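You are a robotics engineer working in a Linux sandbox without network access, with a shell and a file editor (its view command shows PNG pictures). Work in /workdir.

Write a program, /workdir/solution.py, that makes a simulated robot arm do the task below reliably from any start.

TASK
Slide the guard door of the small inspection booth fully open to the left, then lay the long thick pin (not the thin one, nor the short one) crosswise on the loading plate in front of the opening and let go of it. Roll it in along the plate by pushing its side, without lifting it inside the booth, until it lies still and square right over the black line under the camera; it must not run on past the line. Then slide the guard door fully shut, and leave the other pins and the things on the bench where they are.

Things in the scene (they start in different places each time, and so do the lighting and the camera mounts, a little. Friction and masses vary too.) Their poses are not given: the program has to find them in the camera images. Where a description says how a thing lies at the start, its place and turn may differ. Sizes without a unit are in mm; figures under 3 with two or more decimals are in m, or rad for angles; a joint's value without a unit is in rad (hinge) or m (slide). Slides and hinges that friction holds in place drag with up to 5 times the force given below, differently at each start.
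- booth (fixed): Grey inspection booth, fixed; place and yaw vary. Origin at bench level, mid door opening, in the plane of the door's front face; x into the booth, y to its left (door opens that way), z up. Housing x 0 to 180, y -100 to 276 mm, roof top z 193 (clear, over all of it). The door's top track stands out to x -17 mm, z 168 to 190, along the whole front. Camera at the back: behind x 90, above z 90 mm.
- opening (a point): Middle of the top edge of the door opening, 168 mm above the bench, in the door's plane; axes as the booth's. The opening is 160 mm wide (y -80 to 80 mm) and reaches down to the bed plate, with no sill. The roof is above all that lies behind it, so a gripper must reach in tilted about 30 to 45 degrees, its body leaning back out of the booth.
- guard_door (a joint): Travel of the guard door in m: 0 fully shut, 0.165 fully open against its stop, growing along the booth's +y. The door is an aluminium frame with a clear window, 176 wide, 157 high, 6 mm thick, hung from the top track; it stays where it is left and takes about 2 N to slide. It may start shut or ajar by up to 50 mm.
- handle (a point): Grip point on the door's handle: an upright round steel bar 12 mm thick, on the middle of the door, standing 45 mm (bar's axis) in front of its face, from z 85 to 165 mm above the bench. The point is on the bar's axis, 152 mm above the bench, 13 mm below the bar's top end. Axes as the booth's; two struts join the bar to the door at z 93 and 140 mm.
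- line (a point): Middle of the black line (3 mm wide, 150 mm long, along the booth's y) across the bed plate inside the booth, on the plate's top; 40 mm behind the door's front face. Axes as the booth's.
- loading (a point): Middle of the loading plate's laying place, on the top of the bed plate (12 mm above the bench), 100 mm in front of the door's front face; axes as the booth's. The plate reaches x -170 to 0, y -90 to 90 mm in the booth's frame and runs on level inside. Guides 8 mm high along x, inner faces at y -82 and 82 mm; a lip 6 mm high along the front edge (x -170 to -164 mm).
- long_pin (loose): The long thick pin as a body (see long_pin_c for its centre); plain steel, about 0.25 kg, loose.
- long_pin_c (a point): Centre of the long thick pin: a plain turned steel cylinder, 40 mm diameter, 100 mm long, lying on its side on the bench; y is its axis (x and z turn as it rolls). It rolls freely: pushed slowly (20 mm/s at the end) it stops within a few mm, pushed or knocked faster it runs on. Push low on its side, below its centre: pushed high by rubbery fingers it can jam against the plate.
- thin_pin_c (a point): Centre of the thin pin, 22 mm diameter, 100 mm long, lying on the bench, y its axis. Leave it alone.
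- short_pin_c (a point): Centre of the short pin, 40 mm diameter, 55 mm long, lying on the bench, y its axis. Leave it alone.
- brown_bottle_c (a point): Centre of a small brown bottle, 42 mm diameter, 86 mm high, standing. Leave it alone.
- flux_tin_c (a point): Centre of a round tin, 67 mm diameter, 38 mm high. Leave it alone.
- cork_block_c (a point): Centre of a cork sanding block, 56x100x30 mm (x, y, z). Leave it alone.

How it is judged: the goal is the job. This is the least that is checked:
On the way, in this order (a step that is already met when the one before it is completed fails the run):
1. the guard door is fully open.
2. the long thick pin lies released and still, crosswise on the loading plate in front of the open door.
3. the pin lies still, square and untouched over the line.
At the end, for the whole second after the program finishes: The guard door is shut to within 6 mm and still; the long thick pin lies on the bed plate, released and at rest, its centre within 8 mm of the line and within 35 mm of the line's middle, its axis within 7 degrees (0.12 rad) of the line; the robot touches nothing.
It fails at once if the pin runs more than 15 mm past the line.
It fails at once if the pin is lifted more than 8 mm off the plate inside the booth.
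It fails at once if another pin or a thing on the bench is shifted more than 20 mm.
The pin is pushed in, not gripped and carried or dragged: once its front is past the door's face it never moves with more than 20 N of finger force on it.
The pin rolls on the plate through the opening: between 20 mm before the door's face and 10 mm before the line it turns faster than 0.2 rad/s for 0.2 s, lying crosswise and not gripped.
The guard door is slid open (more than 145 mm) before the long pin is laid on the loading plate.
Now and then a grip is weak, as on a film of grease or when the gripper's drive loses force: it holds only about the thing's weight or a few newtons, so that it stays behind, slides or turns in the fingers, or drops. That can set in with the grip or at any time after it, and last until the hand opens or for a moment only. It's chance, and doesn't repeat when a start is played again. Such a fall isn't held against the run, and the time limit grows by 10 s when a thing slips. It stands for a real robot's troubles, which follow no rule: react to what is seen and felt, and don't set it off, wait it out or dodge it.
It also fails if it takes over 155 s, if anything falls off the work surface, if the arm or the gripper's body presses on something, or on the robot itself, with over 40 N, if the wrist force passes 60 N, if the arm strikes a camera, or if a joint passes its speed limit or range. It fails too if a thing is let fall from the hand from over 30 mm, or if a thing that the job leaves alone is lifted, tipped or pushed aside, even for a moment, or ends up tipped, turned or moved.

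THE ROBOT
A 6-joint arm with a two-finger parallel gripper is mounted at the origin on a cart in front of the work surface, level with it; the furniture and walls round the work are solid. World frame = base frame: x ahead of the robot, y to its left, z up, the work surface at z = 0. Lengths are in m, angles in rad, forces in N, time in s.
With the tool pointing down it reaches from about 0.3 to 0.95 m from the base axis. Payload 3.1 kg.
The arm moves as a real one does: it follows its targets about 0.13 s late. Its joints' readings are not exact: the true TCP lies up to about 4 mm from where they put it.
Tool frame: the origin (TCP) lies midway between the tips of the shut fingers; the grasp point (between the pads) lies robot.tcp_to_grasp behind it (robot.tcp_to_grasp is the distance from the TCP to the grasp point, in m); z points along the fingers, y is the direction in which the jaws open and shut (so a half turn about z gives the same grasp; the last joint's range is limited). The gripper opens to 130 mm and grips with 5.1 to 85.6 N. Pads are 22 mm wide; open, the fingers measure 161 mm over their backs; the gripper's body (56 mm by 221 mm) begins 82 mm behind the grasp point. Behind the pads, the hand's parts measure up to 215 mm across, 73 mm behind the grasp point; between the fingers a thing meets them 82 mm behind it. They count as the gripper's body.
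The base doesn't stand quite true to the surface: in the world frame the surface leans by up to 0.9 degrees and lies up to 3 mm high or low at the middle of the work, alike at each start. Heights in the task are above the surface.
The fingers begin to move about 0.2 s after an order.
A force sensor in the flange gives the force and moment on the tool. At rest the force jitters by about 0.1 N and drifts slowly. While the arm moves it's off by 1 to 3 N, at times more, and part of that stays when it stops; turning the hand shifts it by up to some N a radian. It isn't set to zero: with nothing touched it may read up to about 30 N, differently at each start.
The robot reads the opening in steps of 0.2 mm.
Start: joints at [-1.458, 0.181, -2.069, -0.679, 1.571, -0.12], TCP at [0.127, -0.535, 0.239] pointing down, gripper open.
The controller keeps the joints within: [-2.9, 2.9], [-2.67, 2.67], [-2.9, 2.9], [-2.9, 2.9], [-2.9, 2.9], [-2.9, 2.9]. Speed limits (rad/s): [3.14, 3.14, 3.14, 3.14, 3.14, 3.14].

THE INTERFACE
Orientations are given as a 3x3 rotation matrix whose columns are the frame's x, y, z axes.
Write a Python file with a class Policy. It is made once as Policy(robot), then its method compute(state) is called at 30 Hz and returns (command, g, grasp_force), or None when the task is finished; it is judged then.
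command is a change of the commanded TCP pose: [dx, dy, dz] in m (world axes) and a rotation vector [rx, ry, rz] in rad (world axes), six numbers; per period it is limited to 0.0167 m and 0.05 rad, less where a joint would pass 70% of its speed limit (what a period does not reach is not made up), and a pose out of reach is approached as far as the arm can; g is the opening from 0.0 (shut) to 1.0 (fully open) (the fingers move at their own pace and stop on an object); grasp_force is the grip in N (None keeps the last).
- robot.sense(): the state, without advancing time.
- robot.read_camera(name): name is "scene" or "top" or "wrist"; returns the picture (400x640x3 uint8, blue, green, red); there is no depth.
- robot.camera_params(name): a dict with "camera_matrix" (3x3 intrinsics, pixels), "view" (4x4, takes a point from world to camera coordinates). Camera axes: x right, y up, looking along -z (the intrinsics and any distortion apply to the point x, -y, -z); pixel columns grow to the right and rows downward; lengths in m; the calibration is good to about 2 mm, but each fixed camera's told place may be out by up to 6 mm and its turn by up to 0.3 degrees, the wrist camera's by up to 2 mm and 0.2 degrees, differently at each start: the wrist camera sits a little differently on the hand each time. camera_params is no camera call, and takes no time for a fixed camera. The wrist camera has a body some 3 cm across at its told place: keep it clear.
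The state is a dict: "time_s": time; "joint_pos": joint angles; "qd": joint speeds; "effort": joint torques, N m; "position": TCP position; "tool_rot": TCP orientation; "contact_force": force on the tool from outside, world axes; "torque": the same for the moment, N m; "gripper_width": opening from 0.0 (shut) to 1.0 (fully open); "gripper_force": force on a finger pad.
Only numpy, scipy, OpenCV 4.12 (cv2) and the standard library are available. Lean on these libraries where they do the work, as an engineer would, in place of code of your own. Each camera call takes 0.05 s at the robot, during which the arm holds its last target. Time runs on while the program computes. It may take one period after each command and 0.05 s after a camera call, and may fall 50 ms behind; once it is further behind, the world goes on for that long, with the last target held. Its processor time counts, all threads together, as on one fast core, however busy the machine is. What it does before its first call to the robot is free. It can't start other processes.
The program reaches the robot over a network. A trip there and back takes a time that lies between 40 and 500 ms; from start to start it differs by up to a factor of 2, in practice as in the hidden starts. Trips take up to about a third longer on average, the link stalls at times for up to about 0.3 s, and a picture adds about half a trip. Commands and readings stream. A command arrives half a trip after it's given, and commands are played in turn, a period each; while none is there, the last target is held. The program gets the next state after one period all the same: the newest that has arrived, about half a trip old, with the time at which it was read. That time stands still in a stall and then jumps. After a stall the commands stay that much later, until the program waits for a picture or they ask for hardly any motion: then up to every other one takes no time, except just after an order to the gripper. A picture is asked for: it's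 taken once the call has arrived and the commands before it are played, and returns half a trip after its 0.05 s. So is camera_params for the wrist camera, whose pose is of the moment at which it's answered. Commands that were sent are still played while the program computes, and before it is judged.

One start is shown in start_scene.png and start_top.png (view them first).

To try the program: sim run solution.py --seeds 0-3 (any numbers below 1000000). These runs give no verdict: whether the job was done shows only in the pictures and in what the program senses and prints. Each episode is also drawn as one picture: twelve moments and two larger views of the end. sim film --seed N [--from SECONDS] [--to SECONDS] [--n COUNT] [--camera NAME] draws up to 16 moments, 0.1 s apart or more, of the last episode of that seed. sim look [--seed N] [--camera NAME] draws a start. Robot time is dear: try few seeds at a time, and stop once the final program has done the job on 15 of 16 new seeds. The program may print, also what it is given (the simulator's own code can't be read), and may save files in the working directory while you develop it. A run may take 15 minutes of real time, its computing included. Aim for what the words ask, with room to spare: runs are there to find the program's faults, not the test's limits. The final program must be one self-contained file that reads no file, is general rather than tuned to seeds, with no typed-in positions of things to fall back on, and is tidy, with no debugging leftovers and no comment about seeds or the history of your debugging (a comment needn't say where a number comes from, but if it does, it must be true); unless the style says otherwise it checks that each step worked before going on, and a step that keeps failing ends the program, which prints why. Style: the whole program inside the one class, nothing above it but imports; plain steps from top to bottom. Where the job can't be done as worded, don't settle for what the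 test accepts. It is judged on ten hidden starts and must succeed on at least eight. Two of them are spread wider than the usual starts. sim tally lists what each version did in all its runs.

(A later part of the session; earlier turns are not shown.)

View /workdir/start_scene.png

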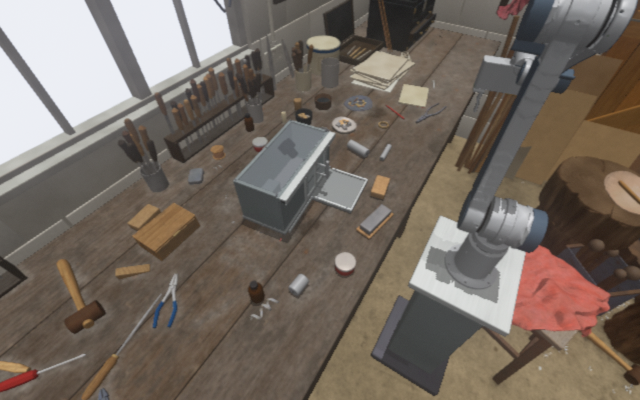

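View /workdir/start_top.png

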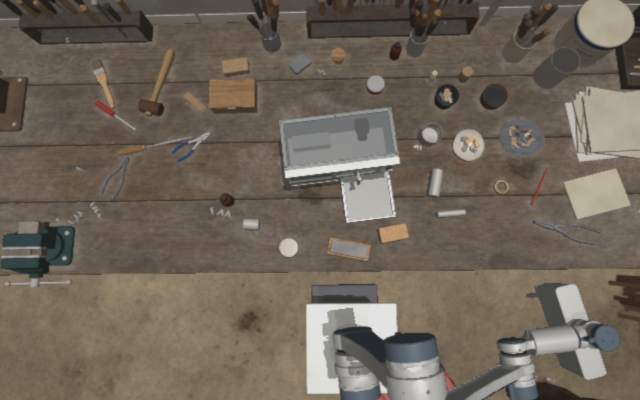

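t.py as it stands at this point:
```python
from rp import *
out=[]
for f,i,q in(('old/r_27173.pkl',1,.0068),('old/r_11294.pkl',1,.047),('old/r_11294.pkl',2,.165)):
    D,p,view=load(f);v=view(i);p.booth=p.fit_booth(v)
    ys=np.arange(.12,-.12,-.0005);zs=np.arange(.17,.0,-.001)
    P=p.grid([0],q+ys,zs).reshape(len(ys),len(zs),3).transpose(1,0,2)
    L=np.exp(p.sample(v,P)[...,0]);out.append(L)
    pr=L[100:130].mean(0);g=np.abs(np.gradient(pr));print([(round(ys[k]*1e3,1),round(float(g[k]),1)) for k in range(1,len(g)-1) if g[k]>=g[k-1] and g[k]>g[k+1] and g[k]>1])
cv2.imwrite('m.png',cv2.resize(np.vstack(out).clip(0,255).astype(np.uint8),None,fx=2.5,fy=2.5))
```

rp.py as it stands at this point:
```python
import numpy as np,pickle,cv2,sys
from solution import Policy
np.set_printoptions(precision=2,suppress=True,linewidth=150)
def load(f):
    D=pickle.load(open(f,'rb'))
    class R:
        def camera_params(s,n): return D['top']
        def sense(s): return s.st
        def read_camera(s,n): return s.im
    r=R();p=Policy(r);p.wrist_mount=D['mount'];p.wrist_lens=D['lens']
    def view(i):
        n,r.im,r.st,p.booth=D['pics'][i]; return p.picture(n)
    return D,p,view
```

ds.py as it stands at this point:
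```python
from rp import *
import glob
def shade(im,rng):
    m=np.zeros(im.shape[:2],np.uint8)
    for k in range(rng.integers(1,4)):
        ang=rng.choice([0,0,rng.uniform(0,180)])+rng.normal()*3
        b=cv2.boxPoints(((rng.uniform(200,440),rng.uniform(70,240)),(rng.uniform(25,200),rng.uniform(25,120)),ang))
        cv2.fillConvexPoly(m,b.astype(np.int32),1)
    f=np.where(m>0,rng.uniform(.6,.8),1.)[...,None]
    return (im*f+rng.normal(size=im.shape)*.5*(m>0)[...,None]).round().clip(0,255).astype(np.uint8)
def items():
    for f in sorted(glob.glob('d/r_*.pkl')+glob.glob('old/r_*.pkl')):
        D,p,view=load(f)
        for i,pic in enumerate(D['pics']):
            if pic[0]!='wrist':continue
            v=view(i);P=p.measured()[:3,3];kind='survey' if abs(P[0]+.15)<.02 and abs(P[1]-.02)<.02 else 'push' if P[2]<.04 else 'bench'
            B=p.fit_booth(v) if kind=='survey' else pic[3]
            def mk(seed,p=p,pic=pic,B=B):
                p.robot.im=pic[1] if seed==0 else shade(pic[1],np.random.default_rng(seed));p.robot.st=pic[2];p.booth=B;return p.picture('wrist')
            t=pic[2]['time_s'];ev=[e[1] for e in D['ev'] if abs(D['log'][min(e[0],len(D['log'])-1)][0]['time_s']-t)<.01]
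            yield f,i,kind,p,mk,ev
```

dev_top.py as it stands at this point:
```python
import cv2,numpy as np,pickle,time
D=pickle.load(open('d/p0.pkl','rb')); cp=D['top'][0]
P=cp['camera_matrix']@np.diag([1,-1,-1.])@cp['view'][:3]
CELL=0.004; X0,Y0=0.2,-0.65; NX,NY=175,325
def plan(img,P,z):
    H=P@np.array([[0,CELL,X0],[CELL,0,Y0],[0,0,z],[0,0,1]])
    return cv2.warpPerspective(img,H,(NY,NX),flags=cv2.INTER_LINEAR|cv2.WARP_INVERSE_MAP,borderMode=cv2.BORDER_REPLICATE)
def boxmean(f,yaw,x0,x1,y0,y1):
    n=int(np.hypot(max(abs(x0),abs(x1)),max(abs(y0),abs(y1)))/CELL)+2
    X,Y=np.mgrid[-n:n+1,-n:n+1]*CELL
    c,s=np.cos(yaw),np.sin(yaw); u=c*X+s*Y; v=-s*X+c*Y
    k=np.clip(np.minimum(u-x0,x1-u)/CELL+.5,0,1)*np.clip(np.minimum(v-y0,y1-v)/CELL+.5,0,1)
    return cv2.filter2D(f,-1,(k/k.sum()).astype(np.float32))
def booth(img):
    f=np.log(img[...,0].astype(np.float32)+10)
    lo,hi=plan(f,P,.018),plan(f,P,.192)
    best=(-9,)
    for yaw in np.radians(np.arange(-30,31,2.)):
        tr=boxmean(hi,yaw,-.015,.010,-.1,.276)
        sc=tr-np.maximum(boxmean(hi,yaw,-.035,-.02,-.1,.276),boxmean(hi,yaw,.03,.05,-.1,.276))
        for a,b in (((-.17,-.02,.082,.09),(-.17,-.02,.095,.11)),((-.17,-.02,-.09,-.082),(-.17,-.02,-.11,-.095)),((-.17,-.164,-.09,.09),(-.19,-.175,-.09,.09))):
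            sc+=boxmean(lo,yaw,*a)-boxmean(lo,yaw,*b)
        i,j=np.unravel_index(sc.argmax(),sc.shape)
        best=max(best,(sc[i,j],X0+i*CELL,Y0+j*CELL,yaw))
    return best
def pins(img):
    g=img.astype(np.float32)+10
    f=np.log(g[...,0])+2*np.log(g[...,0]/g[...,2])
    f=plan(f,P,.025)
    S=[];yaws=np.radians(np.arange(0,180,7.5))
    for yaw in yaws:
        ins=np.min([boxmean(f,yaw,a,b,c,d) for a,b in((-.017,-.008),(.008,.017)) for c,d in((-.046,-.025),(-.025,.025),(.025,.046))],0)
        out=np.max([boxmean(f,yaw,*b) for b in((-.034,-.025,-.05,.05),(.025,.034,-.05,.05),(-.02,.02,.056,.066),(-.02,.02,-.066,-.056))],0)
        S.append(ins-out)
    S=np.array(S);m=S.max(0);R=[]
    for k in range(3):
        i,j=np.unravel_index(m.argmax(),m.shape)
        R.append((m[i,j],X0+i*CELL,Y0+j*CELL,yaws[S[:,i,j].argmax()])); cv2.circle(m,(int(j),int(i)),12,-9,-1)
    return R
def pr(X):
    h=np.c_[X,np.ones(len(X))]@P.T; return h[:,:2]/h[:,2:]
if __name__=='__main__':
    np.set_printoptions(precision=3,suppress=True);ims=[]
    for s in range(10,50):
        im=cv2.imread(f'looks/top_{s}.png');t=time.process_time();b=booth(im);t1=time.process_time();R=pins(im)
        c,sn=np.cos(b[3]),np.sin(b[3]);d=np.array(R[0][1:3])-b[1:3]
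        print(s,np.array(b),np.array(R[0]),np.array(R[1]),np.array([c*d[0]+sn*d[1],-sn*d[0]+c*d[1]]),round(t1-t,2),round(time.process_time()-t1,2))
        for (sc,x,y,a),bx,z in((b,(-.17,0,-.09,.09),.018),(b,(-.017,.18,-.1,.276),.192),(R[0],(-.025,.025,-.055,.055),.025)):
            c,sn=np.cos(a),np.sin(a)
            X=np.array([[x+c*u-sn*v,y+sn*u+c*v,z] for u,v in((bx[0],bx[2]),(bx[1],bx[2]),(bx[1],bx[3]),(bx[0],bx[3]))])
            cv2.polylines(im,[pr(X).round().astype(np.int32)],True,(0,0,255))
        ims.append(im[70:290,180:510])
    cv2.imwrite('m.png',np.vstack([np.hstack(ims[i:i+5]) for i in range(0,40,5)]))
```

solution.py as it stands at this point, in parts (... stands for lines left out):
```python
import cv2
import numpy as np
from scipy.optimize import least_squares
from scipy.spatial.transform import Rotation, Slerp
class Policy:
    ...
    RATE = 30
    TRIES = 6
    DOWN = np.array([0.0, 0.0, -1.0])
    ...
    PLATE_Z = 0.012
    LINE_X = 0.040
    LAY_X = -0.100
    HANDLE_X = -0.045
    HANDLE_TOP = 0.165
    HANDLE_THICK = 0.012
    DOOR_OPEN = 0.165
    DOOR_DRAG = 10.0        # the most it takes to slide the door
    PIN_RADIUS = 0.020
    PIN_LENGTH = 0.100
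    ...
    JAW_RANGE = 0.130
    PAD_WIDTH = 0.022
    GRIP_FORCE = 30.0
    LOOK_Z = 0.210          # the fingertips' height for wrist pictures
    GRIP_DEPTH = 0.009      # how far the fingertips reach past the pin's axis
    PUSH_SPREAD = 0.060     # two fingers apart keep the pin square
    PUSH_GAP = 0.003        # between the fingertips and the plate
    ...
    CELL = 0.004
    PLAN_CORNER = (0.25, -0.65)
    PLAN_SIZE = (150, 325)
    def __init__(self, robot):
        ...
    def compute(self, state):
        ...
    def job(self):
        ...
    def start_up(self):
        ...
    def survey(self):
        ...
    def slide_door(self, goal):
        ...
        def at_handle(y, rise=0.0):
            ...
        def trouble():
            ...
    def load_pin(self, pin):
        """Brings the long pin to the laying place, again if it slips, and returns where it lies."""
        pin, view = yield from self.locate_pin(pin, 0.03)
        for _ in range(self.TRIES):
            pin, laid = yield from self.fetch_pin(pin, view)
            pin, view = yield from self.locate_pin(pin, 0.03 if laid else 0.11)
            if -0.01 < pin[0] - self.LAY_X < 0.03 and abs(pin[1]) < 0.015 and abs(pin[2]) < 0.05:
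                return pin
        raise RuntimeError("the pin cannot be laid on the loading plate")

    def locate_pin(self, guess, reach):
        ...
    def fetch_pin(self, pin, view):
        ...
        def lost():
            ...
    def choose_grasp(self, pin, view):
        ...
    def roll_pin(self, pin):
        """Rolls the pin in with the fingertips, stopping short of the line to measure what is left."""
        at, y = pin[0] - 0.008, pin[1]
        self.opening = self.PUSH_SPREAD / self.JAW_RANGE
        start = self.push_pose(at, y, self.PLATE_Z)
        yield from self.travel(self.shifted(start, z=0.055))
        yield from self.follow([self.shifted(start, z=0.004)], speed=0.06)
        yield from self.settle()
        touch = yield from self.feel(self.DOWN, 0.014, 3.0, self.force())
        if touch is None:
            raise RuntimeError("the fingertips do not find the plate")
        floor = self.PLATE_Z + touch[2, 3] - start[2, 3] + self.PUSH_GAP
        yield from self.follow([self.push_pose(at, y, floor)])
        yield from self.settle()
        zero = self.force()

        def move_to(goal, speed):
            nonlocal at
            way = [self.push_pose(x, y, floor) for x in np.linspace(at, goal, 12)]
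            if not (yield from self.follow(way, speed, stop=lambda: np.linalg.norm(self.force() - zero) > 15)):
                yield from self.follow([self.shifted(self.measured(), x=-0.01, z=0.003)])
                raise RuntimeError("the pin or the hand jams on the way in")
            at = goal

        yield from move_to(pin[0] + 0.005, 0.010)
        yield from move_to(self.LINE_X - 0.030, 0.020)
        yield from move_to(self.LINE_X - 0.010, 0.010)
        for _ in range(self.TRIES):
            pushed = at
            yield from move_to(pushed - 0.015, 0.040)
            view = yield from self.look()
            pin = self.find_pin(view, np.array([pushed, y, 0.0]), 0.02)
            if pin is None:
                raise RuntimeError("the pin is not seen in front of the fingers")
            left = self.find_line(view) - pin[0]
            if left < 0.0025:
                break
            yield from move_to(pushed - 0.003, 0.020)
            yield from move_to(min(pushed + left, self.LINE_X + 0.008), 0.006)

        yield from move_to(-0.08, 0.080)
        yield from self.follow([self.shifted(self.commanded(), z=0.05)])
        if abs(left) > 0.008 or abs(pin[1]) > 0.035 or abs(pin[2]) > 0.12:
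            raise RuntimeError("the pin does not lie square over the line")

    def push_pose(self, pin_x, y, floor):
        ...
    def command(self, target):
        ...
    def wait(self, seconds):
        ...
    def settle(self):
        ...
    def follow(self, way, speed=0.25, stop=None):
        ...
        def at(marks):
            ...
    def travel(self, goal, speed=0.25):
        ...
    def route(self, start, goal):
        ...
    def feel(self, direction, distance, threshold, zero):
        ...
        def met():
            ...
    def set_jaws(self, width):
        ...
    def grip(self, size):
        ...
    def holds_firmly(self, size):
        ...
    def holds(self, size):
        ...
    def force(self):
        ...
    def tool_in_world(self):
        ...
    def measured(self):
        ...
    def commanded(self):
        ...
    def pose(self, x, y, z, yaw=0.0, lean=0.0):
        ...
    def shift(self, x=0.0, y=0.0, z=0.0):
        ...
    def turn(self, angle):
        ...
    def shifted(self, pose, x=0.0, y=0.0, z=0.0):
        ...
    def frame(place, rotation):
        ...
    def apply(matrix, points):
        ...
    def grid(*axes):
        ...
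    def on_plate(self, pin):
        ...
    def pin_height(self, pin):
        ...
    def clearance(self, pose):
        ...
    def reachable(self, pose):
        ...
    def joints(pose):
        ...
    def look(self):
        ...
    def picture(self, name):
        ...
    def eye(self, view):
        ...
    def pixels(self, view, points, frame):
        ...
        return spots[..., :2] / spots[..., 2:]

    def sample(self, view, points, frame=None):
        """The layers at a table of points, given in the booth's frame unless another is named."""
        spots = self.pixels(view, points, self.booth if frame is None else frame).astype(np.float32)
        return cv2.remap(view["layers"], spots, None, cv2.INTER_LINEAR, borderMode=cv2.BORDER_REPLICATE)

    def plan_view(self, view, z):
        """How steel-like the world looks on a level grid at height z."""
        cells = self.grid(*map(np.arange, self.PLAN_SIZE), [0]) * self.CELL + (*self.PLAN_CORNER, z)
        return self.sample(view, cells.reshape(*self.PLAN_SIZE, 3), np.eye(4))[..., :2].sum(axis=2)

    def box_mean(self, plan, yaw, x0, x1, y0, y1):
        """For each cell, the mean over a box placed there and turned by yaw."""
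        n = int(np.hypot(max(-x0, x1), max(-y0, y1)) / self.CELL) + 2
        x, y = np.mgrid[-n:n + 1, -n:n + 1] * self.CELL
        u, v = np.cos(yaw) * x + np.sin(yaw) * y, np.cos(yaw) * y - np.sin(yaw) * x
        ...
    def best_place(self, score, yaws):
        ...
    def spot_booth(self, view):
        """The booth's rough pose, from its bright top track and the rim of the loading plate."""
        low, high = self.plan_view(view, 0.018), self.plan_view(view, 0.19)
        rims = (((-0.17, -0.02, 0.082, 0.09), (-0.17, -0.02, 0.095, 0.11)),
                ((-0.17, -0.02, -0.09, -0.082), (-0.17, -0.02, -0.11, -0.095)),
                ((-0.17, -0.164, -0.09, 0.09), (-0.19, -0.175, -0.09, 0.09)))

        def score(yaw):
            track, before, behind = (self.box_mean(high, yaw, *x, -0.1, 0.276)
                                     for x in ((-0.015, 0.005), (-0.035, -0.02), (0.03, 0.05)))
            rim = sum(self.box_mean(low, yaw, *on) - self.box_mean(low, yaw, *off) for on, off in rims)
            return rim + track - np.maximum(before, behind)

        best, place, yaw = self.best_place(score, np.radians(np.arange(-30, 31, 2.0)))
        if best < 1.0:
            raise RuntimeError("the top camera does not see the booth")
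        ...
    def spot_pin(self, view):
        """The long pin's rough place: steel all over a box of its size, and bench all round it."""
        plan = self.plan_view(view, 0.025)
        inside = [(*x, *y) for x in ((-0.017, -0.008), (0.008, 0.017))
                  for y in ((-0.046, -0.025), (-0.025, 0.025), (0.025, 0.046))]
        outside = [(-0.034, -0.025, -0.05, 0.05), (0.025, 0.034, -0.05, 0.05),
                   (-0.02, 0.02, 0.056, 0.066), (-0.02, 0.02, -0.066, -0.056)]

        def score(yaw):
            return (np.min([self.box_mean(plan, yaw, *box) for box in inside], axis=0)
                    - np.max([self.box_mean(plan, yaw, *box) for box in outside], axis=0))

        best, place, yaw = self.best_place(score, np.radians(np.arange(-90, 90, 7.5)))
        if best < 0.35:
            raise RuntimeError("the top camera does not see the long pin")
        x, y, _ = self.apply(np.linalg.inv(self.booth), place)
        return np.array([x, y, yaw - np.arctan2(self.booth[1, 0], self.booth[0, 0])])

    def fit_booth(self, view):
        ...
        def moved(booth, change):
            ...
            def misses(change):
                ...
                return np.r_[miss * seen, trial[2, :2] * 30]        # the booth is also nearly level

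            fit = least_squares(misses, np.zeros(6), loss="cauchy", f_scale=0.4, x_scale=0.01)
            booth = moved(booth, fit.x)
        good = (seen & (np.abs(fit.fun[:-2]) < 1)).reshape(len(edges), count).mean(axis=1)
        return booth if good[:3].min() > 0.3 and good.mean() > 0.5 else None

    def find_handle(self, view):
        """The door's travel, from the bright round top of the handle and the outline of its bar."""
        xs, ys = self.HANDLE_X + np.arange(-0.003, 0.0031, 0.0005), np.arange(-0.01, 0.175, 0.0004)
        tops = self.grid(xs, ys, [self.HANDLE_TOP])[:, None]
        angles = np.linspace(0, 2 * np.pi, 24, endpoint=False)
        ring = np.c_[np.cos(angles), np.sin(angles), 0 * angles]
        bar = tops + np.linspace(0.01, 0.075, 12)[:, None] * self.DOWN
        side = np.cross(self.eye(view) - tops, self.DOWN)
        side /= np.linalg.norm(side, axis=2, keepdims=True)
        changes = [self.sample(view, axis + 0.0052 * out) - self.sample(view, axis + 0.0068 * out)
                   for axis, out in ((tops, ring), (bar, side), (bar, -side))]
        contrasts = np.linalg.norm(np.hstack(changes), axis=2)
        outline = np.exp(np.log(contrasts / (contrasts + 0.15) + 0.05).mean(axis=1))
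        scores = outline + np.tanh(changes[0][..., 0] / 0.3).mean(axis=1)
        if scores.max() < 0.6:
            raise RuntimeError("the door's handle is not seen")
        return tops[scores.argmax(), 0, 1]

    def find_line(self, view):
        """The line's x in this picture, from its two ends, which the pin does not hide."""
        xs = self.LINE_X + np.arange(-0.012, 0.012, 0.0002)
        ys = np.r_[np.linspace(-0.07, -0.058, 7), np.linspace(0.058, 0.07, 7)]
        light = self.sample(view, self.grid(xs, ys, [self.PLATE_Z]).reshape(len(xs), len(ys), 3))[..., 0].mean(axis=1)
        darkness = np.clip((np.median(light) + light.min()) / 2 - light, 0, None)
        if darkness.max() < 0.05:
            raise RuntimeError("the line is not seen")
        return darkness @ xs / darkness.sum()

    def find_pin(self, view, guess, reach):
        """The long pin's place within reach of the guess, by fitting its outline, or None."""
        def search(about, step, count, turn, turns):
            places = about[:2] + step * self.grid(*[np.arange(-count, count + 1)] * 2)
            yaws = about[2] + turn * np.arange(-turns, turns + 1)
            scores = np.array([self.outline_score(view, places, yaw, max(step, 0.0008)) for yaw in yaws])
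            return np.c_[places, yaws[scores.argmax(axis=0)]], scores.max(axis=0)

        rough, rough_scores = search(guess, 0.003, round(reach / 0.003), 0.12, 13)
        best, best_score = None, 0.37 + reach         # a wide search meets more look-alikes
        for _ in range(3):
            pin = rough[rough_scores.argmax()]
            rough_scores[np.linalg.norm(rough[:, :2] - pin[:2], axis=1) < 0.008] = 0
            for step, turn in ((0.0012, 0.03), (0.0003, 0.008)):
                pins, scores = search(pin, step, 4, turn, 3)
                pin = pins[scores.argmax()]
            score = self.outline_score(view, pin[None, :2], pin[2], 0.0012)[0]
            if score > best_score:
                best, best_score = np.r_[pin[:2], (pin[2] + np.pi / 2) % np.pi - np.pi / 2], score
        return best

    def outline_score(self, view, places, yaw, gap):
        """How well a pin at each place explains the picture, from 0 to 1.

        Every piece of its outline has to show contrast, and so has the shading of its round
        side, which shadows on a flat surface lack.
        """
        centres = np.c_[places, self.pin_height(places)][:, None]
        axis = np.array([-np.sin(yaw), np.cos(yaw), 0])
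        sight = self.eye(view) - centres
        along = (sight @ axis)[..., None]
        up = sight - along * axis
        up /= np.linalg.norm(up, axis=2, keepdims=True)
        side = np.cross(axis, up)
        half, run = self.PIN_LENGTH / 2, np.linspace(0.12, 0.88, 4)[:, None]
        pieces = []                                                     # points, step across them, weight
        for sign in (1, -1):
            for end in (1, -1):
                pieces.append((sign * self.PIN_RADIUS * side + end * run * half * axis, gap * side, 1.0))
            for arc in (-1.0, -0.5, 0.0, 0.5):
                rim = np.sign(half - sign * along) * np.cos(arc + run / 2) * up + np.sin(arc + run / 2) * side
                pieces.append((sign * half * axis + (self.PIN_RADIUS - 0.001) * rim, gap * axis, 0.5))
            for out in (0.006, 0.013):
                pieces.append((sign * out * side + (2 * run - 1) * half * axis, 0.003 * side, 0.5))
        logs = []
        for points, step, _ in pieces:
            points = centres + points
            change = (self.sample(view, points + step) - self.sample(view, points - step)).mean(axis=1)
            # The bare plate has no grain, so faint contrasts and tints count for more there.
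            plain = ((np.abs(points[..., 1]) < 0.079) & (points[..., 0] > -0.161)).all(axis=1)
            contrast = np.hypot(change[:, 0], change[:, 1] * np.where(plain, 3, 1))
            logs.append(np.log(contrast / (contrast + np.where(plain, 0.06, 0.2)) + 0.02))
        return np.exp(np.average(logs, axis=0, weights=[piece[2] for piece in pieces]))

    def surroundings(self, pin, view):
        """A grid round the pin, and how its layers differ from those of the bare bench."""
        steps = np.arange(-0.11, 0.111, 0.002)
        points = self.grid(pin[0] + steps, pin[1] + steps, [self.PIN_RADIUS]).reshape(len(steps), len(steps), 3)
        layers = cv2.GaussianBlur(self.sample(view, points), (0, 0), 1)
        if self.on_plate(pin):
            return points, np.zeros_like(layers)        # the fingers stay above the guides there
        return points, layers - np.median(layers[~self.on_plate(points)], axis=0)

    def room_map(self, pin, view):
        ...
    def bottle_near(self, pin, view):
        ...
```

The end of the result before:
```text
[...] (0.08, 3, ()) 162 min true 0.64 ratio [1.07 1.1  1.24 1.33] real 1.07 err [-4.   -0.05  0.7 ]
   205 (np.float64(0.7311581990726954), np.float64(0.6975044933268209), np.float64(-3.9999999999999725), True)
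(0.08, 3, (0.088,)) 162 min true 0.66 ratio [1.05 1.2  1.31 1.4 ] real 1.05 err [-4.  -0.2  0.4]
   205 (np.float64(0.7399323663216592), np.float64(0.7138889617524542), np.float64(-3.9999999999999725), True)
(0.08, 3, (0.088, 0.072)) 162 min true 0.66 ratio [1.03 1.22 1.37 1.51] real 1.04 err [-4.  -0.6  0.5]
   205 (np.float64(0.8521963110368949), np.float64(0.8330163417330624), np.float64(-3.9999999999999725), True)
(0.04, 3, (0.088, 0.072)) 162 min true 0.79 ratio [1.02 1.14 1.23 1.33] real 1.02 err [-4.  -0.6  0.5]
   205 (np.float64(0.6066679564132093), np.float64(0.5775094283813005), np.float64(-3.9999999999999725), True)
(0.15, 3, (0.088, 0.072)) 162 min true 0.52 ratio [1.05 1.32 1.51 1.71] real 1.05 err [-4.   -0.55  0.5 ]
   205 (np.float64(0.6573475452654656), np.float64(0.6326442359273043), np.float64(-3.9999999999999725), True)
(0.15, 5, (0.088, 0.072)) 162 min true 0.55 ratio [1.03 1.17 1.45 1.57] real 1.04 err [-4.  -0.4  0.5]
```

```bash
cd /workdir; sed -i 's/q=.0255/q=.021/; s/^for prm in.*/for prm in((.15,3,(.088,)),(.15,3,(.088,.072)),(.25,3,(.088,.072)),(.15,2,(.088,.072))):/' th.py; python3 th.py
cat > tp.py <<'E'
from ds import *
import sys
def score(self, view, places, yaw, gap, g0, tint, wint, wout, wt):
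        centres = np.c_[places, self.pin_height(places)][:, None]
        axis = np.array([-np.sin(yaw), np.cos(yaw), 0])
        sight = self.eye(view) - centres
        along = (sight @ axis)[..., None]
        up = sight - along * axis
        up /= np.linalg.norm(up, axis=2, keepdims=True)
        side = np.cross(axis, up)
        half, run = .05, np.array([.17,.5,.83])[:, None]
        pieces = []
        for sign in (1, -1):
            for k in range(4):
                ln=(-.92+.46*(k+run))*half*axis
                pieces.append((sign * .02 * side + ln, sign*gap * side, 1.0,0))
                arc=-1+.5*(k+run)
                rim = np.sign(half - sign * along) * np.cos(arc) * up + np.sin(arc) * side
                pieces.append((sign * half * axis + .019 * rim, sign*gap * axis, 1.,0))
                pieces.append((sign * .012 * side + ln, .004 * side, wint,1))
        logs = [];T=[]
        for points, step, _,kind in pieces:
            points = centres + points
            change = (self.sample(view, points + step) - self.sample(view, points - step)).mean(axis=1)
            plain = ((np.abs(points[..., 1]) < 0.079) & (points[..., 0] > -0.161)).all(axis=1)
            if kind==0:T.append(change[:,1:]*plain[:,None])
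            change[:,1:]*=np.where(plain,tint,1)[:,None]
            contrast = np.linalg.norm(change,axis=1)
            logs.append(np.log(np.tanh(contrast/np.where(plain, g0, 0.35)) + 0.02))
        S=np.exp(np.average(logs, axis=0, weights=[piece[2] for piece in pieces]))
        T=np.array(T);m=np.median(T,axis=0);m/=np.linalg.norm(m,axis=1,keepdims=True)+1e-9
        agree=np.tanh((T*m).sum(2)/.02).mean(0)
        return S*(1+wt*agree)
V=[]
for n,(f,i,kind,p,mk,ev) in enumerate(items()):
    pin=[e for e in ev if e[0]=='pin' and e[1] is not None]
    if not pin or kind=='bench':continue
    q=pin[0][1][0]/[1e3,1e3,57.3]
    if kind=='survey' and q[0]>0:continue
    if '12481' in f:q=np.array([-.099,-.0005,0])
    if abs(q[1])>.05:continue
    for s in range(5 if kind=='survey' else 2):V.append((p,mk,0 if s==0 else n*10+s,q,f,kind))
print(len(V))
def ev(prm):
    R=[]
    for p,mk,s,q,f,kind in V:
        v=mk(s);rc=14 if kind=='survey' else 7
        pl=q[:2]+.0011+.003*p.grid(*[np.arange(-rc,rc+1)]*2);yaws=np.array([-.2,-.08,.04,.16])
        fn=(lambda y:p.outline_score(v,pl,y,.003)) if prm is None else (lambda y:score(p,v,pl,y,.003,*prm))
        S=np.array([fn(y) for y in yaws]).max(0);t=np.linalg.norm(pl-q[:2],axis=1)<.008
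        R.append((S[t].max(),S[~t].max(),s==0))
        if '12481' in f and s==0:r204=R[-1][0]/R[-1][1]
    R=np.array(R);r=R[:,0]/R[:,1];print(prm,'min true',R[:,0].min().round(2),'max false',R[:,1].max().round(2),'ratio',np.percentile(r,[0,2,10,50]),'real',r[R[:,2]>0].min().round(2),'204 %.2f'%r204,flush=True)
if __name__=='__main__':
  for prm in eval(sys.argv[1]):ev(prm)
E
python3 tp.py "[None,(.1,3,.5,0,0),(.06,3,.5,0,0),(.1,2,1,0,0),(.06,2,1,0,0),(.1,3,1,0,.5),(.06,2,1,0,.5),(.06,2,1,0,1)]"
```

```text
   205 (np.float64(0.5971491602493916), np.float64(0.35662676989058445), np.float64(0.5000000000000248), True)
(0.15, 3, (0.088,)) 162 min true 0.52 ratio [1.25 1.4  1.44 1.56] real 1.4 err [-1.1 -0.1  0.5]
   205 (np.float64(0.6066679564132093), np.float64(0.34980175771361427), np.float64(0.5000000000000248), True)
(0.15, 3, (0.088, 0.072)) 162 min true 0.52 ratio [1.3  1.42 1.53 1.72] real 1.4 err [-1.6 -0.4  0.5]
   205 (np.float64(0.4866691294339396), np.float64(0.2601624157288218), np.float64(0.5000000000000248), True)
(0.25, 3, (0.088, 0.072)) 162 min true 0.41 ratio [1.38 1.5  1.64 1.87] real 1.5 err [-1.6 -0.2  0.5]
   205 (np.float64(0.5723605446353086), np.float64(0.31126074207718013), np.float64(0.5000000000000248), True)
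(0.15, 2, (0.088, 0.072)) 162 min true 0.5 ratio [1.38 1.44 1.59 1.8 ] real 1.41 err [-1.6 -0.3  0.5]
0
Traceback (most recent call last):
  File "/workdir/tp.py", line 55, in <module>
    for prm in eval(sys.argv[1]):ev(prm)
                                 ~~^^^^^
  File "/workdir/tp.py", line 53, in ev
    R=np.array(R);r=R[:,0]/R[:,1];print(prm,'min true',R[:,0].min().round(2),'max false',R[:,1].max().round(2),'ratio',np.percentile(r,[0,2,10,50]),'real',r[R[:,2]>0].min().round(2),'204 %.2f'%r204,flush=True)
                    ~^^^^^
IndexError: too many indices for array: array is 1-dimensional, but 2 were indexed
```

```bash
cd /workdir; python3 - <<'E'
s=open('ds.py').read()
s=s.replace("if abs(D['log'][min(e[0],len(D['log'])-1)][0]['time_s']-t)<.01]","if 0<=t-D['log'][min(e[0],len(D['log'])-1)][0]['time_s']<1.6]")
open('ds.py','w').write(s)
E
python3 tp.py "[None,(.1,3,.5,0,0),(.06,3,.5,0,0),(.1,2,1,0,0),(.06,2,1,0,0),(.1,3,1,0,.5),(.06,2,1,0,.5),(.06,2,1,0,1)]"
```

```text
95
None min true 0.6 max false 0.82 ratio [0.9  0.92 1.01 1.19] real 0.92 204 0.92
(0.1, 3, 0.5, 0, 0) min true 0.8 max false 0.98 ratio [1.01 1.02 1.05 1.3 ] real 1.02 204 1.17
(0.06, 3, 0.5, 0, 0) min true 0.92 max false 1.02 ratio [1.   1.   1.02 1.18] real 1.0 204 1.08
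(0.1, 2, 1, 0, 0) min true 0.72 max false 0.97 ratio [1.02 1.03 1.08 1.28] real 1.03 204 1.18
(0.06, 2, 1, 0, 0) min true 0.87 max false 1.01 ratio [1.   1.01 1.03 1.19] real 1.01 204 1.10
(0.1, 3, 1, 0, 0.5) min true 0.92 max false 1.33 ratio [1.12 1.14 1.22 1.46] real 1.14 204 1.34
(0.06, 2, 1, 0, 0.5) min true 1.02 max false 1.37 ratio [1.1  1.12 1.15 1.4 ] real 1.12 204 1.29
(0.06, 2, 1, 0, 1) min true 1.05 max false 1.75 ratio [1.15 1.16 1.19 1.54] real 1.17 204 1.41
```

```bash
cd /workdir; python3 - <<'E'
s=open('solution.py').read()
def between(a,b,new):
    global s
    i=s.index(a); j=s.index(b,i); s=s[:i]+new+s[j:]
between("    def find_handle(","    def find_line",'''    def step_across(self, view, points, step):
        """The mean change of the layers across each row of points."""
        return (self.sample(view, points + step) - self.sample(view, points - step)).mean(axis=1)

    def find_handle(self, view):
        """The door's travel, from the outlines of the handle and of the uprights of the door's frame."""
        xs, ys = self.HANDLE_X + np.arange(-0.002, 0.0021, 0.001), np.arange(-0.008, 0.173, 0.0004)
        tops = self.grid(xs, ys, [self.HANDLE_TOP])[:, None]
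        side = np.cross(self.eye(view) - tops, self.DOWN)
        side /= np.linalg.norm(side, axis=2, keepdims=True)
        radius, run = self.HANDLE_THICK / 2, np.arange(4)[:, None] / 4
        pieces = []                                                     # points, step across them
        for k in range(8):
            angles = (k + run) * np.pi / 4
            out = np.c_[np.cos(angles), np.sin(angles), 0 * angles]
            pieces.append((tops + radius * out, 0.0008 * out))
        for sign in (1, -1):
            for k in range(4):
                pieces.append((tops + sign * radius * side + (0.008 + 0.017 * (k + run)) * self.DOWN, 0.0009 * side))
            for y, z in self.grid([0.072, 0.088], [0.085, 0.125]):
                pieces.append((tops * (0, 1, 0) + (0, sign * y, z) + 0.04 * run * self.DOWN, np.array([0, 0.0015, 0])))
        contrasts = np.linalg.norm([self.step_across(view, *piece) * (1, 2, 2) for piece in pieces], axis=2)
        scores = np.exp(np.log(contrasts / (contrasts + 0.2) + 0.02).mean(axis=0))
        if scores.max() < 0.3:
            raise RuntimeError("the door's handle is not seen")
        return tops[scores.argmax(), 0, 1]

''')
between("    def find_pin(","    def surroundings",'''    def find_pin(self, view, guess, reach):
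        """The long pin's place within reach of the guess, by fitting its outline, or None."""
        def search(about, step, count, turn, turns, gap, enough):
            places = about[:2] + step * self.grid(*[np.arange(-count, count + 1)] * 2)
            yaws = about[2] + turn * np.arange(-turns, turns + 1)
            scores = np.array([self.outline_score(view, places, yaw, gap, enough) for yaw in yaws])
            trust = 1 - 0.15 * np.linalg.norm(places - guess[:2], axis=1) / reach
            return np.c_[places, yaws[scores.argmax(axis=0)]], scores.max(axis=0) * trust

        rough, rough_scores = search(guess, 0.003, round(reach / 0.003), 0.12, 13, 0.003, 0.1)
        best, best_score = None, 0.5
        for _ in range(3):
            peak = rough[rough_scores.argmax()]
            rough_scores[np.linalg.norm(rough[:, :2] - peak[:2], axis=1) < 0.008] = 0
            pins, scores = search(peak, 0.001, 5, 0.03, 3, 0.0015, 0.1)
            if scores.max() > best_score:
                best, best_score = pins[scores.argmax()], scores.max()
        if best is None:
            return None
        pins, scores = search(best, 0.0003, 6, 0.008, 4, 0.0008, 0.5)
        x, y, yaw = pins[scores.argmax()]
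        return np.array([x, y, (yaw + np.pi / 2) % np.pi - np.pi / 2])

    def outline_score(self, view, places, yaw, gap, enough):
        """How well a pin at each place explains the picture; about 1 for a clear match.

        Every piece of its outline has to show contrast, and so has the shading of its round side.
        More than enough contrast earns nothing, or the hard edges of shadows would win.
        """
        centres = np.c_[places, self.pin_height(places)][:, None]
        axis = np.array([-np.sin(yaw), np.cos(yaw), 0])
        sight = self.eye(view) - centres
        along = (sight @ axis)[..., None]
        up = sight - along * axis
        up /= np.linalg.norm(up, axis=2, keepdims=True)
        side = np.cross(axis, up)
        half = self.PIN_LENGTH / 2
        outline, shading = [], []                                       # points, step across them
        for sign in (1, -1):
            for run in np.linspace(-0.92, 0.92, 12).reshape(4, 3, 1):
                rim = np.sign(half - sign * along) * np.cos(run) * up + np.sin(run) * side
                middle = centres + 0.92 * run * half * axis
                outline.append((centres + sign * half * axis + (self.PIN_RADIUS - 0.001) * rim, sign * gap * axis))
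                outline.append((middle + sign * self.PIN_RADIUS * side, sign * gap * side))
                shading.append((middle + sign * 0.012 * side, 0.004 * side))
        changes = np.array([self.step_across(view, *piece) for piece in outline + shading])

        # The bare plate has no grain, so faint contrasts count there, and so does one tint all round.
        spots = np.array([points[:, 1] for points, _ in outline + shading])
        plain = (np.abs(spots[..., 1:2]) < 0.079) & (spots[..., :1] > -0.161)
        contrasts = np.linalg.norm(changes * np.where(plain, (1, 3, 3), 0.3), axis=2)
        tints = (changes * plain)[:len(outline), :, 1:]
        usual = np.median(tints, axis=0)
        usual /= np.linalg.norm(usual, axis=1, keepdims=True) + 1e-9
        agreement = np.tanh((tints * usual).sum(axis=2) / (0.2 * enough)).mean(axis=0)
        return np.exp(np.log(np.tanh(contrasts / enough) + 0.02).mean(axis=0)) * (1 + 0.5 * agreement)

''')
open('solution.py','w').write(s)
w=open('wrap.txt').read().replace("p[2],.001)[0]","p[2],.0015,.1)[0]");open('wrap.txt','w').write(w)
E
cat > te.py <<'E'
import solution,rp,sys,time
src=open('solution.py').read().replace("None, 0.5\n","None, 0.0\n").replace("        if best is None:","        self.sc=best_score\n        if best is None:")
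exec(src,solution.__dict__); rp.Policy=solution.Policy
from ds import *
R={}
part=int(sys.argv[1])
for n,(f,i,kind,p,mk,ev) in enumerate(items()):
    if n%4!=part:continue
    pin=[e for e in ev if e[0]=='pin' and e[1] is not None]
    if not pin:
        if kind=='survey' and i==2:
            for s in range(2):
                p.find_pin(mk(s and n),np.array([-.1,0,0.]),.11);print('R empty',0,0,0,p.sc,f)
        continue
    q=pin[0][1][0]/[1e3,1e3,57.3]
    if kind=='survey' and q[0]>0:continue
    if '12481' in f and kind=='survey':q=np.array([-.099,-.0005,0])
    rng=np.random.default_rng(n)
    for s in range(4):
        v=mk(0 if s==0 else n*10+s);reach=.02 if kind=='push' else .11 if s==3 else .03
        g=q+np.r_[rng.normal(size=2)*(.02 if reach>.1 else .003),.05];t=time.process_time();r=p.find_pin(v,g,reach);e=r-q;e[2]=(e[2]+np.pi/2)%np.pi-np.pi/2
        print('R',kind+('W' if reach>.1 else ''),*(e*[1e3,1e3,57.3]),p.sc,f,i,s,round(time.process_time()-t,2))
    if kind=='bench':
        for d in((.12,0),(-.12,0),(0,.14),(0,-.14)):
            p.find_pin(mk(0),q+np.r_[d,0],.06);print('R benchfalse',0,0,0,p.sc,f)
E
for k in 0 1 2 3; do OMP_NUM_THREADS=1 python3 te.py $k > te$k.log & done; wait; cat > sm.py <<'E'
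import numpy as np
np.set_printoptions(precision=2,suppress=True,linewidth=150)
L=[l.split() for k in range(4) for l in open(f'te{k}.log') if l.startswith('R')]
for kind in sorted({l[1] for l in L}):
    A=np.array([l[2:6] for l in L if l[1]==kind],float);print(kind,len(A),'maxerr',abs(A[:,:3]).max(0),'sd',A[:,:3].std(0),'score',np.percentile(A[:,3],[0,10,50,90,100]))
for l in L:
    if max(abs(float(x)) for x in l[2:5])>2.5:print(l)
print(max(float(l[-1]) for l in L if len(l)>8))
E
python3 sm.py
```

```text
bench 48 maxerr [0.5  0.57 1.6 ] sd [0.2  0.24 0.52] score [0.61 0.66 0.73 0.8  0.82]
benchW 16 maxerr [0.46 0.51 2.18] sd [0.22 0.26 0.74] score [0.6  0.65 0.71 0.78 0.8 ]
benchfalse 64 maxerr [0. 0. 0.] sd [0. 0. 0.] score [0.14 0.19 0.25 0.37 0.65]
empty 22 maxerr [0. 0. 0.] sd [0. 0. 0.] score [0.49 0.53 0.61 0.67 0.75]
push 80 maxerr [2.22 0.49 4.58] sd [0.56 0.19 0.92] score [0.86 1.07 1.28 1.35 1.37]
survey 36 maxerr [5.45 1.49 0.8 ] sd [1.59 0.57 0.42] score [0.95 0.98 1.31 1.44 1.48]
surveyW 12 maxerr [5.58 1.28 1.26] sd [1.71 0.54 0.57] score [0.94 1.02 1.3  1.43 1.47]
['R', 'survey', '5.315828906478886', '1.4923504622595078', '-0.5730000000000005', '1.2345294376805738', 'd/r_28362.pkl', '4', '0', '0.29']
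['R', 'survey', '5.418062369671267', '1.3927652336156449', '-0.5730000000000005', '1.2508231124681455', 'd/r_28362.pkl', '4', '1', '0.28']
['R', 'survey', '5.453538296186833', '1.4444318574492843', '-0.5730000000000005', '1.2734340892654599', 'd/r_28362.pkl', '4', '2', '0.27']
['R', 'surveyW', '5.5835437750536006', '1.275566362855268', '-1.0314000000000008', '1.2809655283779804', 'd/r_28362.pkl', '4', '3', '2.49']
['R', 'push', '-2.219741666707742', '-0.490612816072608', '-4.125600000000003', '0.9340571015090707', 'old/r_11294.pkl', '6', '1', '0.21']
['R', 'push', '1.2124114411020785', '0.1686989276015391', '4.584000000000004', '1.0790008143440177', 'old/r_40822.pkl', '6', '1', '0.24']
2.68
```

```bash
cd /workdir; python3 - <<'E'
s=open('solution.py').read()
def rep(a,b):
    global s
    assert a in s,a; s=s.replace(a,b)
rep("        return np.exp(np.log(np.tanh(contrasts / enough) + 0.02).mean(axis=0)) * (1 + 0.5 * agreement)",
"""        shown = np.exp(np.log(np.tanh(contrasts / enough) + 0.02).mean(axis=0))
        return shown * (1 + 0.5 * agreement) / (1 + 0.6 * plain.mean(axis=(0, 2)))""")
rep("best, best_score = None, 0.5\n","best, best_score = None, 0.38 + reach           # a wide search meets more look-alikes\n")
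rep("4, 0.0008, 0.5)","4, 0.0008, 0.25)")
rep("about 1 for a clear match","0.6 or more for a clear match")
open('solution.py','w').write(s)
E
sed -i 's/"None, 0.5\\n","None, 0.0\\n"/"None, 0.38 + reach","None, 0.0"/' te.py
for k in 0 1 2 3; do OMP_NUM_THREADS=1 python3 te.py $k > te$k.log & done; wait; python3 sm.py; grep -h "22345.pkl 4" te?.log; grep -h "28219.pkl 4" te?.log
cat > t.py <<'E'
from ds import *
for f,i,kind,p,mk,ev in items():
    if kind=='survey':print('%.1f'%(p.find_handle(mk(0))*1e3),end=' ')
E
python3 t.py
```

```text
bench 48 maxerr [0.5  0.57 1.6 ] sd [0.19 0.26 0.54] score [0.61 0.66 0.73 0.8  0.82]
benchW 16 maxerr [0.46 0.51 2.18] sd [0.23 0.26 0.74] score [0.6  0.65 0.71 0.78 0.8 ]
benchfalse 64 maxerr [0. 0. 0.] sd [0. 0. 0.] score [0.14 0.19 0.25 0.36 0.46]
empty 22 maxerr [0. 0. 0.] sd [0. 0. 0.] score [0.32 0.33 0.39 0.42 0.5 ]
push 80 maxerr [2.22 0.49 4.58] sd [0.57 0.19 0.91] score [0.54 0.67 0.8  0.84 0.86]
survey 36 maxerr [5.45 1.46 1.03] sd [1.59 0.56 0.48] score [0.61 0.7  0.82 0.9  0.92]
surveyW 12 maxerr [5.28 1.28 1.03] sd [1.82 0.55 0.53] score [0.63 0.7  0.81 0.89 0.92]
['R', 'survey', '5.315828906478886', '1.192350462259508', '-0.5730000000000005', '0.7715808985503586', 'd/r_28362.pkl', '4', '0', '0.29']
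['R', 'survey', '5.418062369671267', '1.3927652336156449', '-0.5730000000000005', '0.7817644452925908', 'd/r_28362.pkl', '4', '1', '0.32']
['R', 'survey', '5.453538296186833', '1.1444318574492842', '-0.5730000000000005', '0.7958963057909123', 'd/r_28362.pkl', '4', '2', '0.32']
['R', 'surveyW', '5.283543775053593', '1.275566362855268', '-1.0314000000000008', '0.8006034552362378', 'd/r_28362.pkl', '4', '3', '2.5']
['R', 'push', '-2.219741666707742', '-0.490612816072608', '-4.125600000000003', '0.5837856884431691', 'old/r_11294.pkl', '6', '1', '0.2']
['R', 'surveyW', '3.1568080633457147', '-0.9248518468716436', '0.8022000000000007', '0.6261940821781743', 'old/r_11294.pkl', '4', '3', '2.16']
['R', 'push', '1.2124114411020785', '0.1686989276015391', '4.584000000000004', '0.674375508965011', 'old/r_40822.pkl', '6', '1', '0.23']
2.65
R survey -0.4252020236486659 -0.023808791050225486 0.6876000000000005 0.7233687874921015 old/r_22345.pkl 4 0 0.26
R survey -0.33531368766785696 0.20886311505663446 0.6876000000000005 0.7180965608897117 old/r_22345.pkl 4 1 0.26
R survey -0.3695954844291083 0.3332149355044084 0.22920000000000018 0.7140569608497075 old/r_22345.pkl 4 2 0.27
R surveyW -0.34320762860387544 -0.05059520796343864 0.6876000000000005 0.7035375722425206 old/r_22345.pkl 4 3 2.22
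R bench -0.425538315966284 -0.11085937580709859 -0.11460000000000009 0.7623027436726743 old/r_28219.pkl 4 0 0.24
R bench -0.18142728539927155 -0.09152371213838606 -0.45840000000000036 0.778947122650787 old/r_28219.pkl 4 1 0.26
R bench -0.4698947148140953 -0.22585076545278415 -0.11460000000000009 0.7638453317231412 old/r_28219.pkl 4 2 0.26
R benchW -0.1916707832393394 -0.04114342408786942 -0.11460000000000009 0.7485496622920536 old/r_28219.pkl 4 3 2.1
0.8 165.2 164.8 43.2 164.8 164.4 164.8 0.0 21.6 34.4 164.8 164.8 164.4 0.0 48.8 165.2 165.2 165.2 0.4 15.2 165.2 164.8 165.2 0.4 46.8 165.2 164.8 164.8 1.2 31.6 165.2 165.2 165.2 0.4 20.8 164.8 164.8 164.8 165.2 0.0 7.6 165.2 164.8 164.8 25.6 165.2 164.8 164.8 0.0 29.2 164.4 164.4 164.8 0.0
```

```bash
cd /workdir; sed -i 's/at, y = pin\[0\] - 0.008, pin\[1\]/at, y = pin[0] - 0.010, pin[1]/; s/if -0.01 < pin\[0\] - self.LAY_X/if -0.007 < pin[0] - self.LAY_X/' solution.py
cat > t.py <<'E'
from ds import *
from scipy.spatial.transform import Rotation
E=[];Ln=[];bad=0;rng=np.random.default_rng(0)
for n,(f,i,kind,p,mk,ev) in enumerate(items()):
    if kind=='survey':
        for s in range(1,4):
            v=mk(n*10+s);B=p.booth;yaw=np.arctan2(B[1,0],B[0,0])
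            p.booth=p.frame(np.r_[B[:2,3]+rng.uniform(-.016,.016,2),0],Rotation.from_euler('z',yaw+rng.uniform(-.035,.035)));b=p.fit_booth(v)
            if b is None:bad+=1;continue
            d=np.linalg.solve(B,b);E.append(np.r_[d[:3,3]*1e3,np.degrees(Rotation.from_matrix(d[:3,:3]).as_rotvec())])
    if kind=='push':
        l=p.find_line(mk(0));Ln+=[(p.find_line(mk(n*10+s))-l)*1e3 for s in range(1,8)]
print(bad,len(E),np.abs(E).max(0),np.abs(Ln).max())
E
python3 t.py
for s in $(seq 50 119); do f=$(sim look --seed $s --camera top | awk '{print $2}'); mv $f looks/top_$s.png; done
cat > t3.py <<'E'
from rp import *
D,p,view=load('d/r_12481.pkl');view(0);R=[]
def bp(score,yaws):
    S=np.array([score(y) for y in yaws]);m=S.max(0);i,j=np.unravel_index(m.argmax(),m.shape);b=m.max();cv2.circle(m,(int(j),int(i)),10,-9,-1);R.append((b,m.max()))
    return Policy.best_place(p,lambda y:S[list(yaws).index(y)],yaws)
p.best_place=bp;O=[]
for s in range(10,120):
    p.robot.im=cv2.imread(f'looks/top_{s}.png');v=p.picture('top');p.booth=p.spot_booth(v);q=p.spot_pin(v);O.append(np.r_[s,R[-2],R[-1],p.booth[:2,3],q])
O=np.array(O);print(O.min(0),O.max(0));print(O[np.argsort(O[:,3]-O[:,4])[:4]]);print(O[np.argsort(O[:,1]-O[:,2])[:3]]);print(O[np.argsort(O[:,5])[:3]])
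E
python3 t3.py
```

```text
0 162 [0.24 0.08 1.66 0.11 0.34 0.07] 0.0631085497517711
[10.    2.68  1.12  0.49  0.2   0.59 -0.12 -0.29 -0.46 -0.99] [119.     4.49   2.27   0.98   0.42   0.7    0.09   0.02   0.49   1.58]
[[105.     4.01   1.96   0.53   0.42   0.64  -0.01  -0.18   0.29   0.52]
 [ 76.     3.28   1.62   0.49   0.25   0.68   0.08  -0.24   0.26  -0.3 ]
 [ 17.     3.4    1.58   0.68   0.4    0.67  -0.12  -0.25  -0.22   0.69]
 [ 38.     3.45   1.57   0.55   0.26   0.62  -0.05  -0.18   0.36   0.13]]
[[111.     3.15   1.81   0.87   0.2    0.6   -0.09  -0.14  -0.31  -0.17]
 [ 90.     2.72   1.33   0.8    0.23   0.63  -0.03  -0.15   0.32   0.2 ]
 [ 86.     2.9    1.51   0.72   0.22   0.69  -0.08  -0.26   0.44   0.24]]
[[116.     3.64   1.76   0.68   0.21   0.59   0.09  -0.11   0.22  -0.33]
 [ 78.     3.16   1.54   0.98   0.25   0.6    0.01  -0.1    0.28   0.19]
 [111.     3.15   1.81   0.87   0.2    0.6   -0.09  -0.14  -0.31  -0.17]]
```

```bash
cd /workdir; cat >> t3.py <<'E'
ims=[]
for s in(105,76,17,38):
    im=p.robot.im=cv2.imread(f'looks/top_{s}.png');v=p.picture('top');p.booth=p.spot_booth(v)
    def bp(score,yaws):
        m=np.array([score(y) for y in yaws]).max(0);im2=cv2.resize(im,None,fx=2,fy=2,interpolation=cv2.INTER_CUBIC)
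        for k in range(3):
            i,j=np.unravel_index(m.argmax(),m.shape);u=p.pixels(v,np.array([.25+i*.004,-.65+j*.004,.025]),np.eye(4))*2
            cv2.putText(im2,'%.2f'%m.max(),(int(u[0]),int(u[1])-22),0,.5,(0,0,255));cv2.circle(m,(int(j),int(i)),10,-9,-1)
        ims.append(im2[140:600,300:1100]);return 1,np.zeros(3),0
    p.best_place=bp;p.spot_pin(v);del p.best_place
cv2.imwrite('m.png',np.vstack([np.hstack(ims[:2]),np.hstack(ims[2:])]))
E
sed -i 's/range(10,120)/range(10,11)/; s/^ims=\[\]/ims=[];del p.best_place/' t3.py; python3 t3.py >/dev/null
```

View /workdir/m.png

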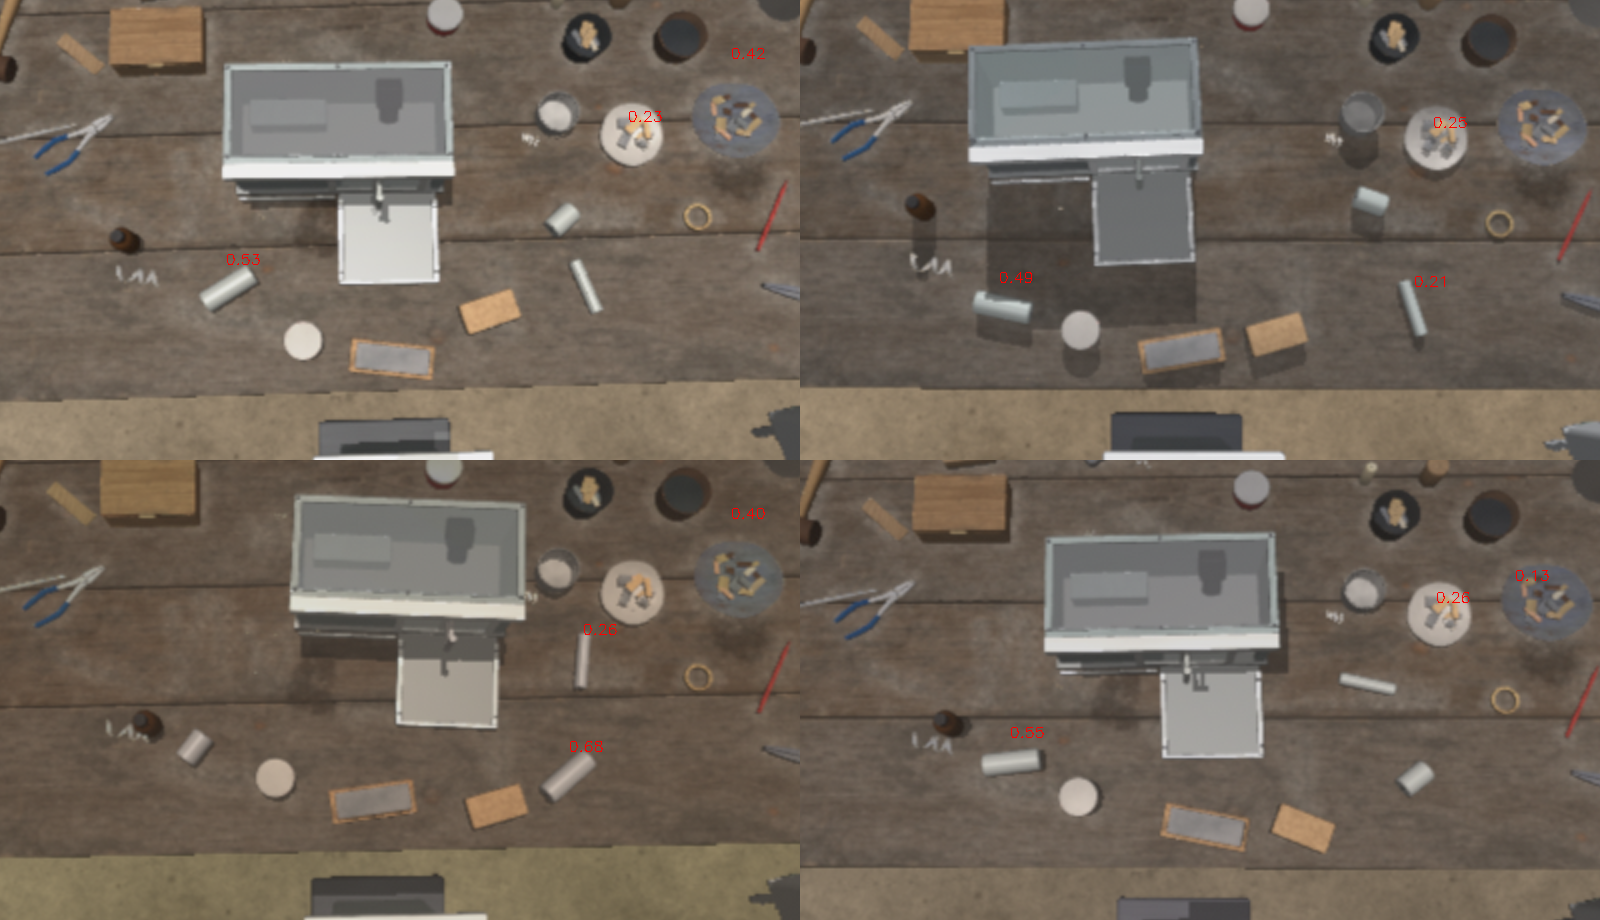

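```bash
cd /workdir; python3 - <<'E'
s=open('solution.py').read()
def rep(a,b):
    global s
    assert a in s,a; s=s.replace(a,b)
rep('''    def plan_view(self, view, z):
        """How steel-like the world looks on a level grid at height z."""
        cells = self.grid(*map(np.arange, self.PLAN_SIZE), [0]) * self.CELL + (*self.PLAN_CORNER, z)
        return self.sample(view, cells.reshape(*self.PLAN_SIZE, 3), np.eye(4))[..., :2].sum(axis=2)
''','''    def plan_cells(self, z):
        cells = self.grid(*map(np.arange, self.PLAN_SIZE), [0]) * self.CELL + (*self.PLAN_CORNER, z)
        return cells.reshape(*self.PLAN_SIZE, 3)

    def plan_view(self, view, z):
        """How steel-like the world looks on a level grid at height z."""
        return self.sample(view, self.plan_cells(z), np.eye(4))[..., :2].sum(axis=2)
''')
rep('''        def score(yaw):
            return (np.min([self.box_mean(plan, yaw, *box) for box in inside], axis=0)
                    - np.max([self.box_mean(plan, yaw, *box) for box in outside], axis=0))
''','''        in_front = self.apply(np.linalg.inv(self.booth), self.plan_cells(0))[..., 0] < 0.09     # of the booth's middle

        def score(yaw):
            return in_front * (np.min([self.box_mean(plan, yaw, *box) for box in inside], axis=0)
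                               - np.max([self.box_mean(plan, yaw, *box) for box in outside], axis=0))
''')
rep("-0.066, -0.056)]\n\n","-0.066, -0.056)]\n")
rep("if best < 0.35:","if best < 0.3:")
open('solution.py','w').write(s)
E
awk 'length>120' solution.py; sed -i '/^ims=/,$d; s/range(10,11)/range(10,120)/' t3.py; python3 t3.py | head -6; sim run solution.py --seeds 204-205
```

```text
[10.    2.68  1.12  0.49  0.13  0.59 -0.12 -0.29 -0.46 -0.99] [119.     4.49   2.27   0.98   0.38   0.7    0.09   0.02   0.49   1.58]
[[ 76.     3.28   1.62   0.49   0.25   0.68   0.08  -0.24   0.26  -0.3 ]
 [ 38.     3.45   1.57   0.55   0.26   0.62  -0.05  -0.18   0.36   0.13]
 [103.     3.55   1.64   0.57   0.27   0.6   -0.09  -0.12   0.49   0.55]
 [105.     4.01   1.96   0.53   0.23   0.64  -0.01  -0.18   0.29   0.52]]
[[111.     3.15   1.81   0.87   0.2    0.6   -0.09  -0.14  -0.31  -0.17]
seed 204: ran (91.35 s, 2.93 s of it while the program computed)
  peaks (forces smoothed over 0.04 s; joint_speed as a share of its limit): {'wrist_N': 31.03, 'joint_speed': 0.35}
  printed:
    Done: the pin lies over the line and the door is shut.
seed 205: ran (98.31 s, 2.96 s of it while the program computed)
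  peaks (forces smoothed over 0.04 s; joint_speed as a share of its limit): {'wrist_N': 33.47, 'joint_speed': 0.33}
  printed:
    Done: the pin lies over the line and the door is shut.
seed 204 drawn, picture: /workdir/pics/film_28_204.png
seed 205 drawn, picture: /workdir/pics/film_28_205.png
2 run
```

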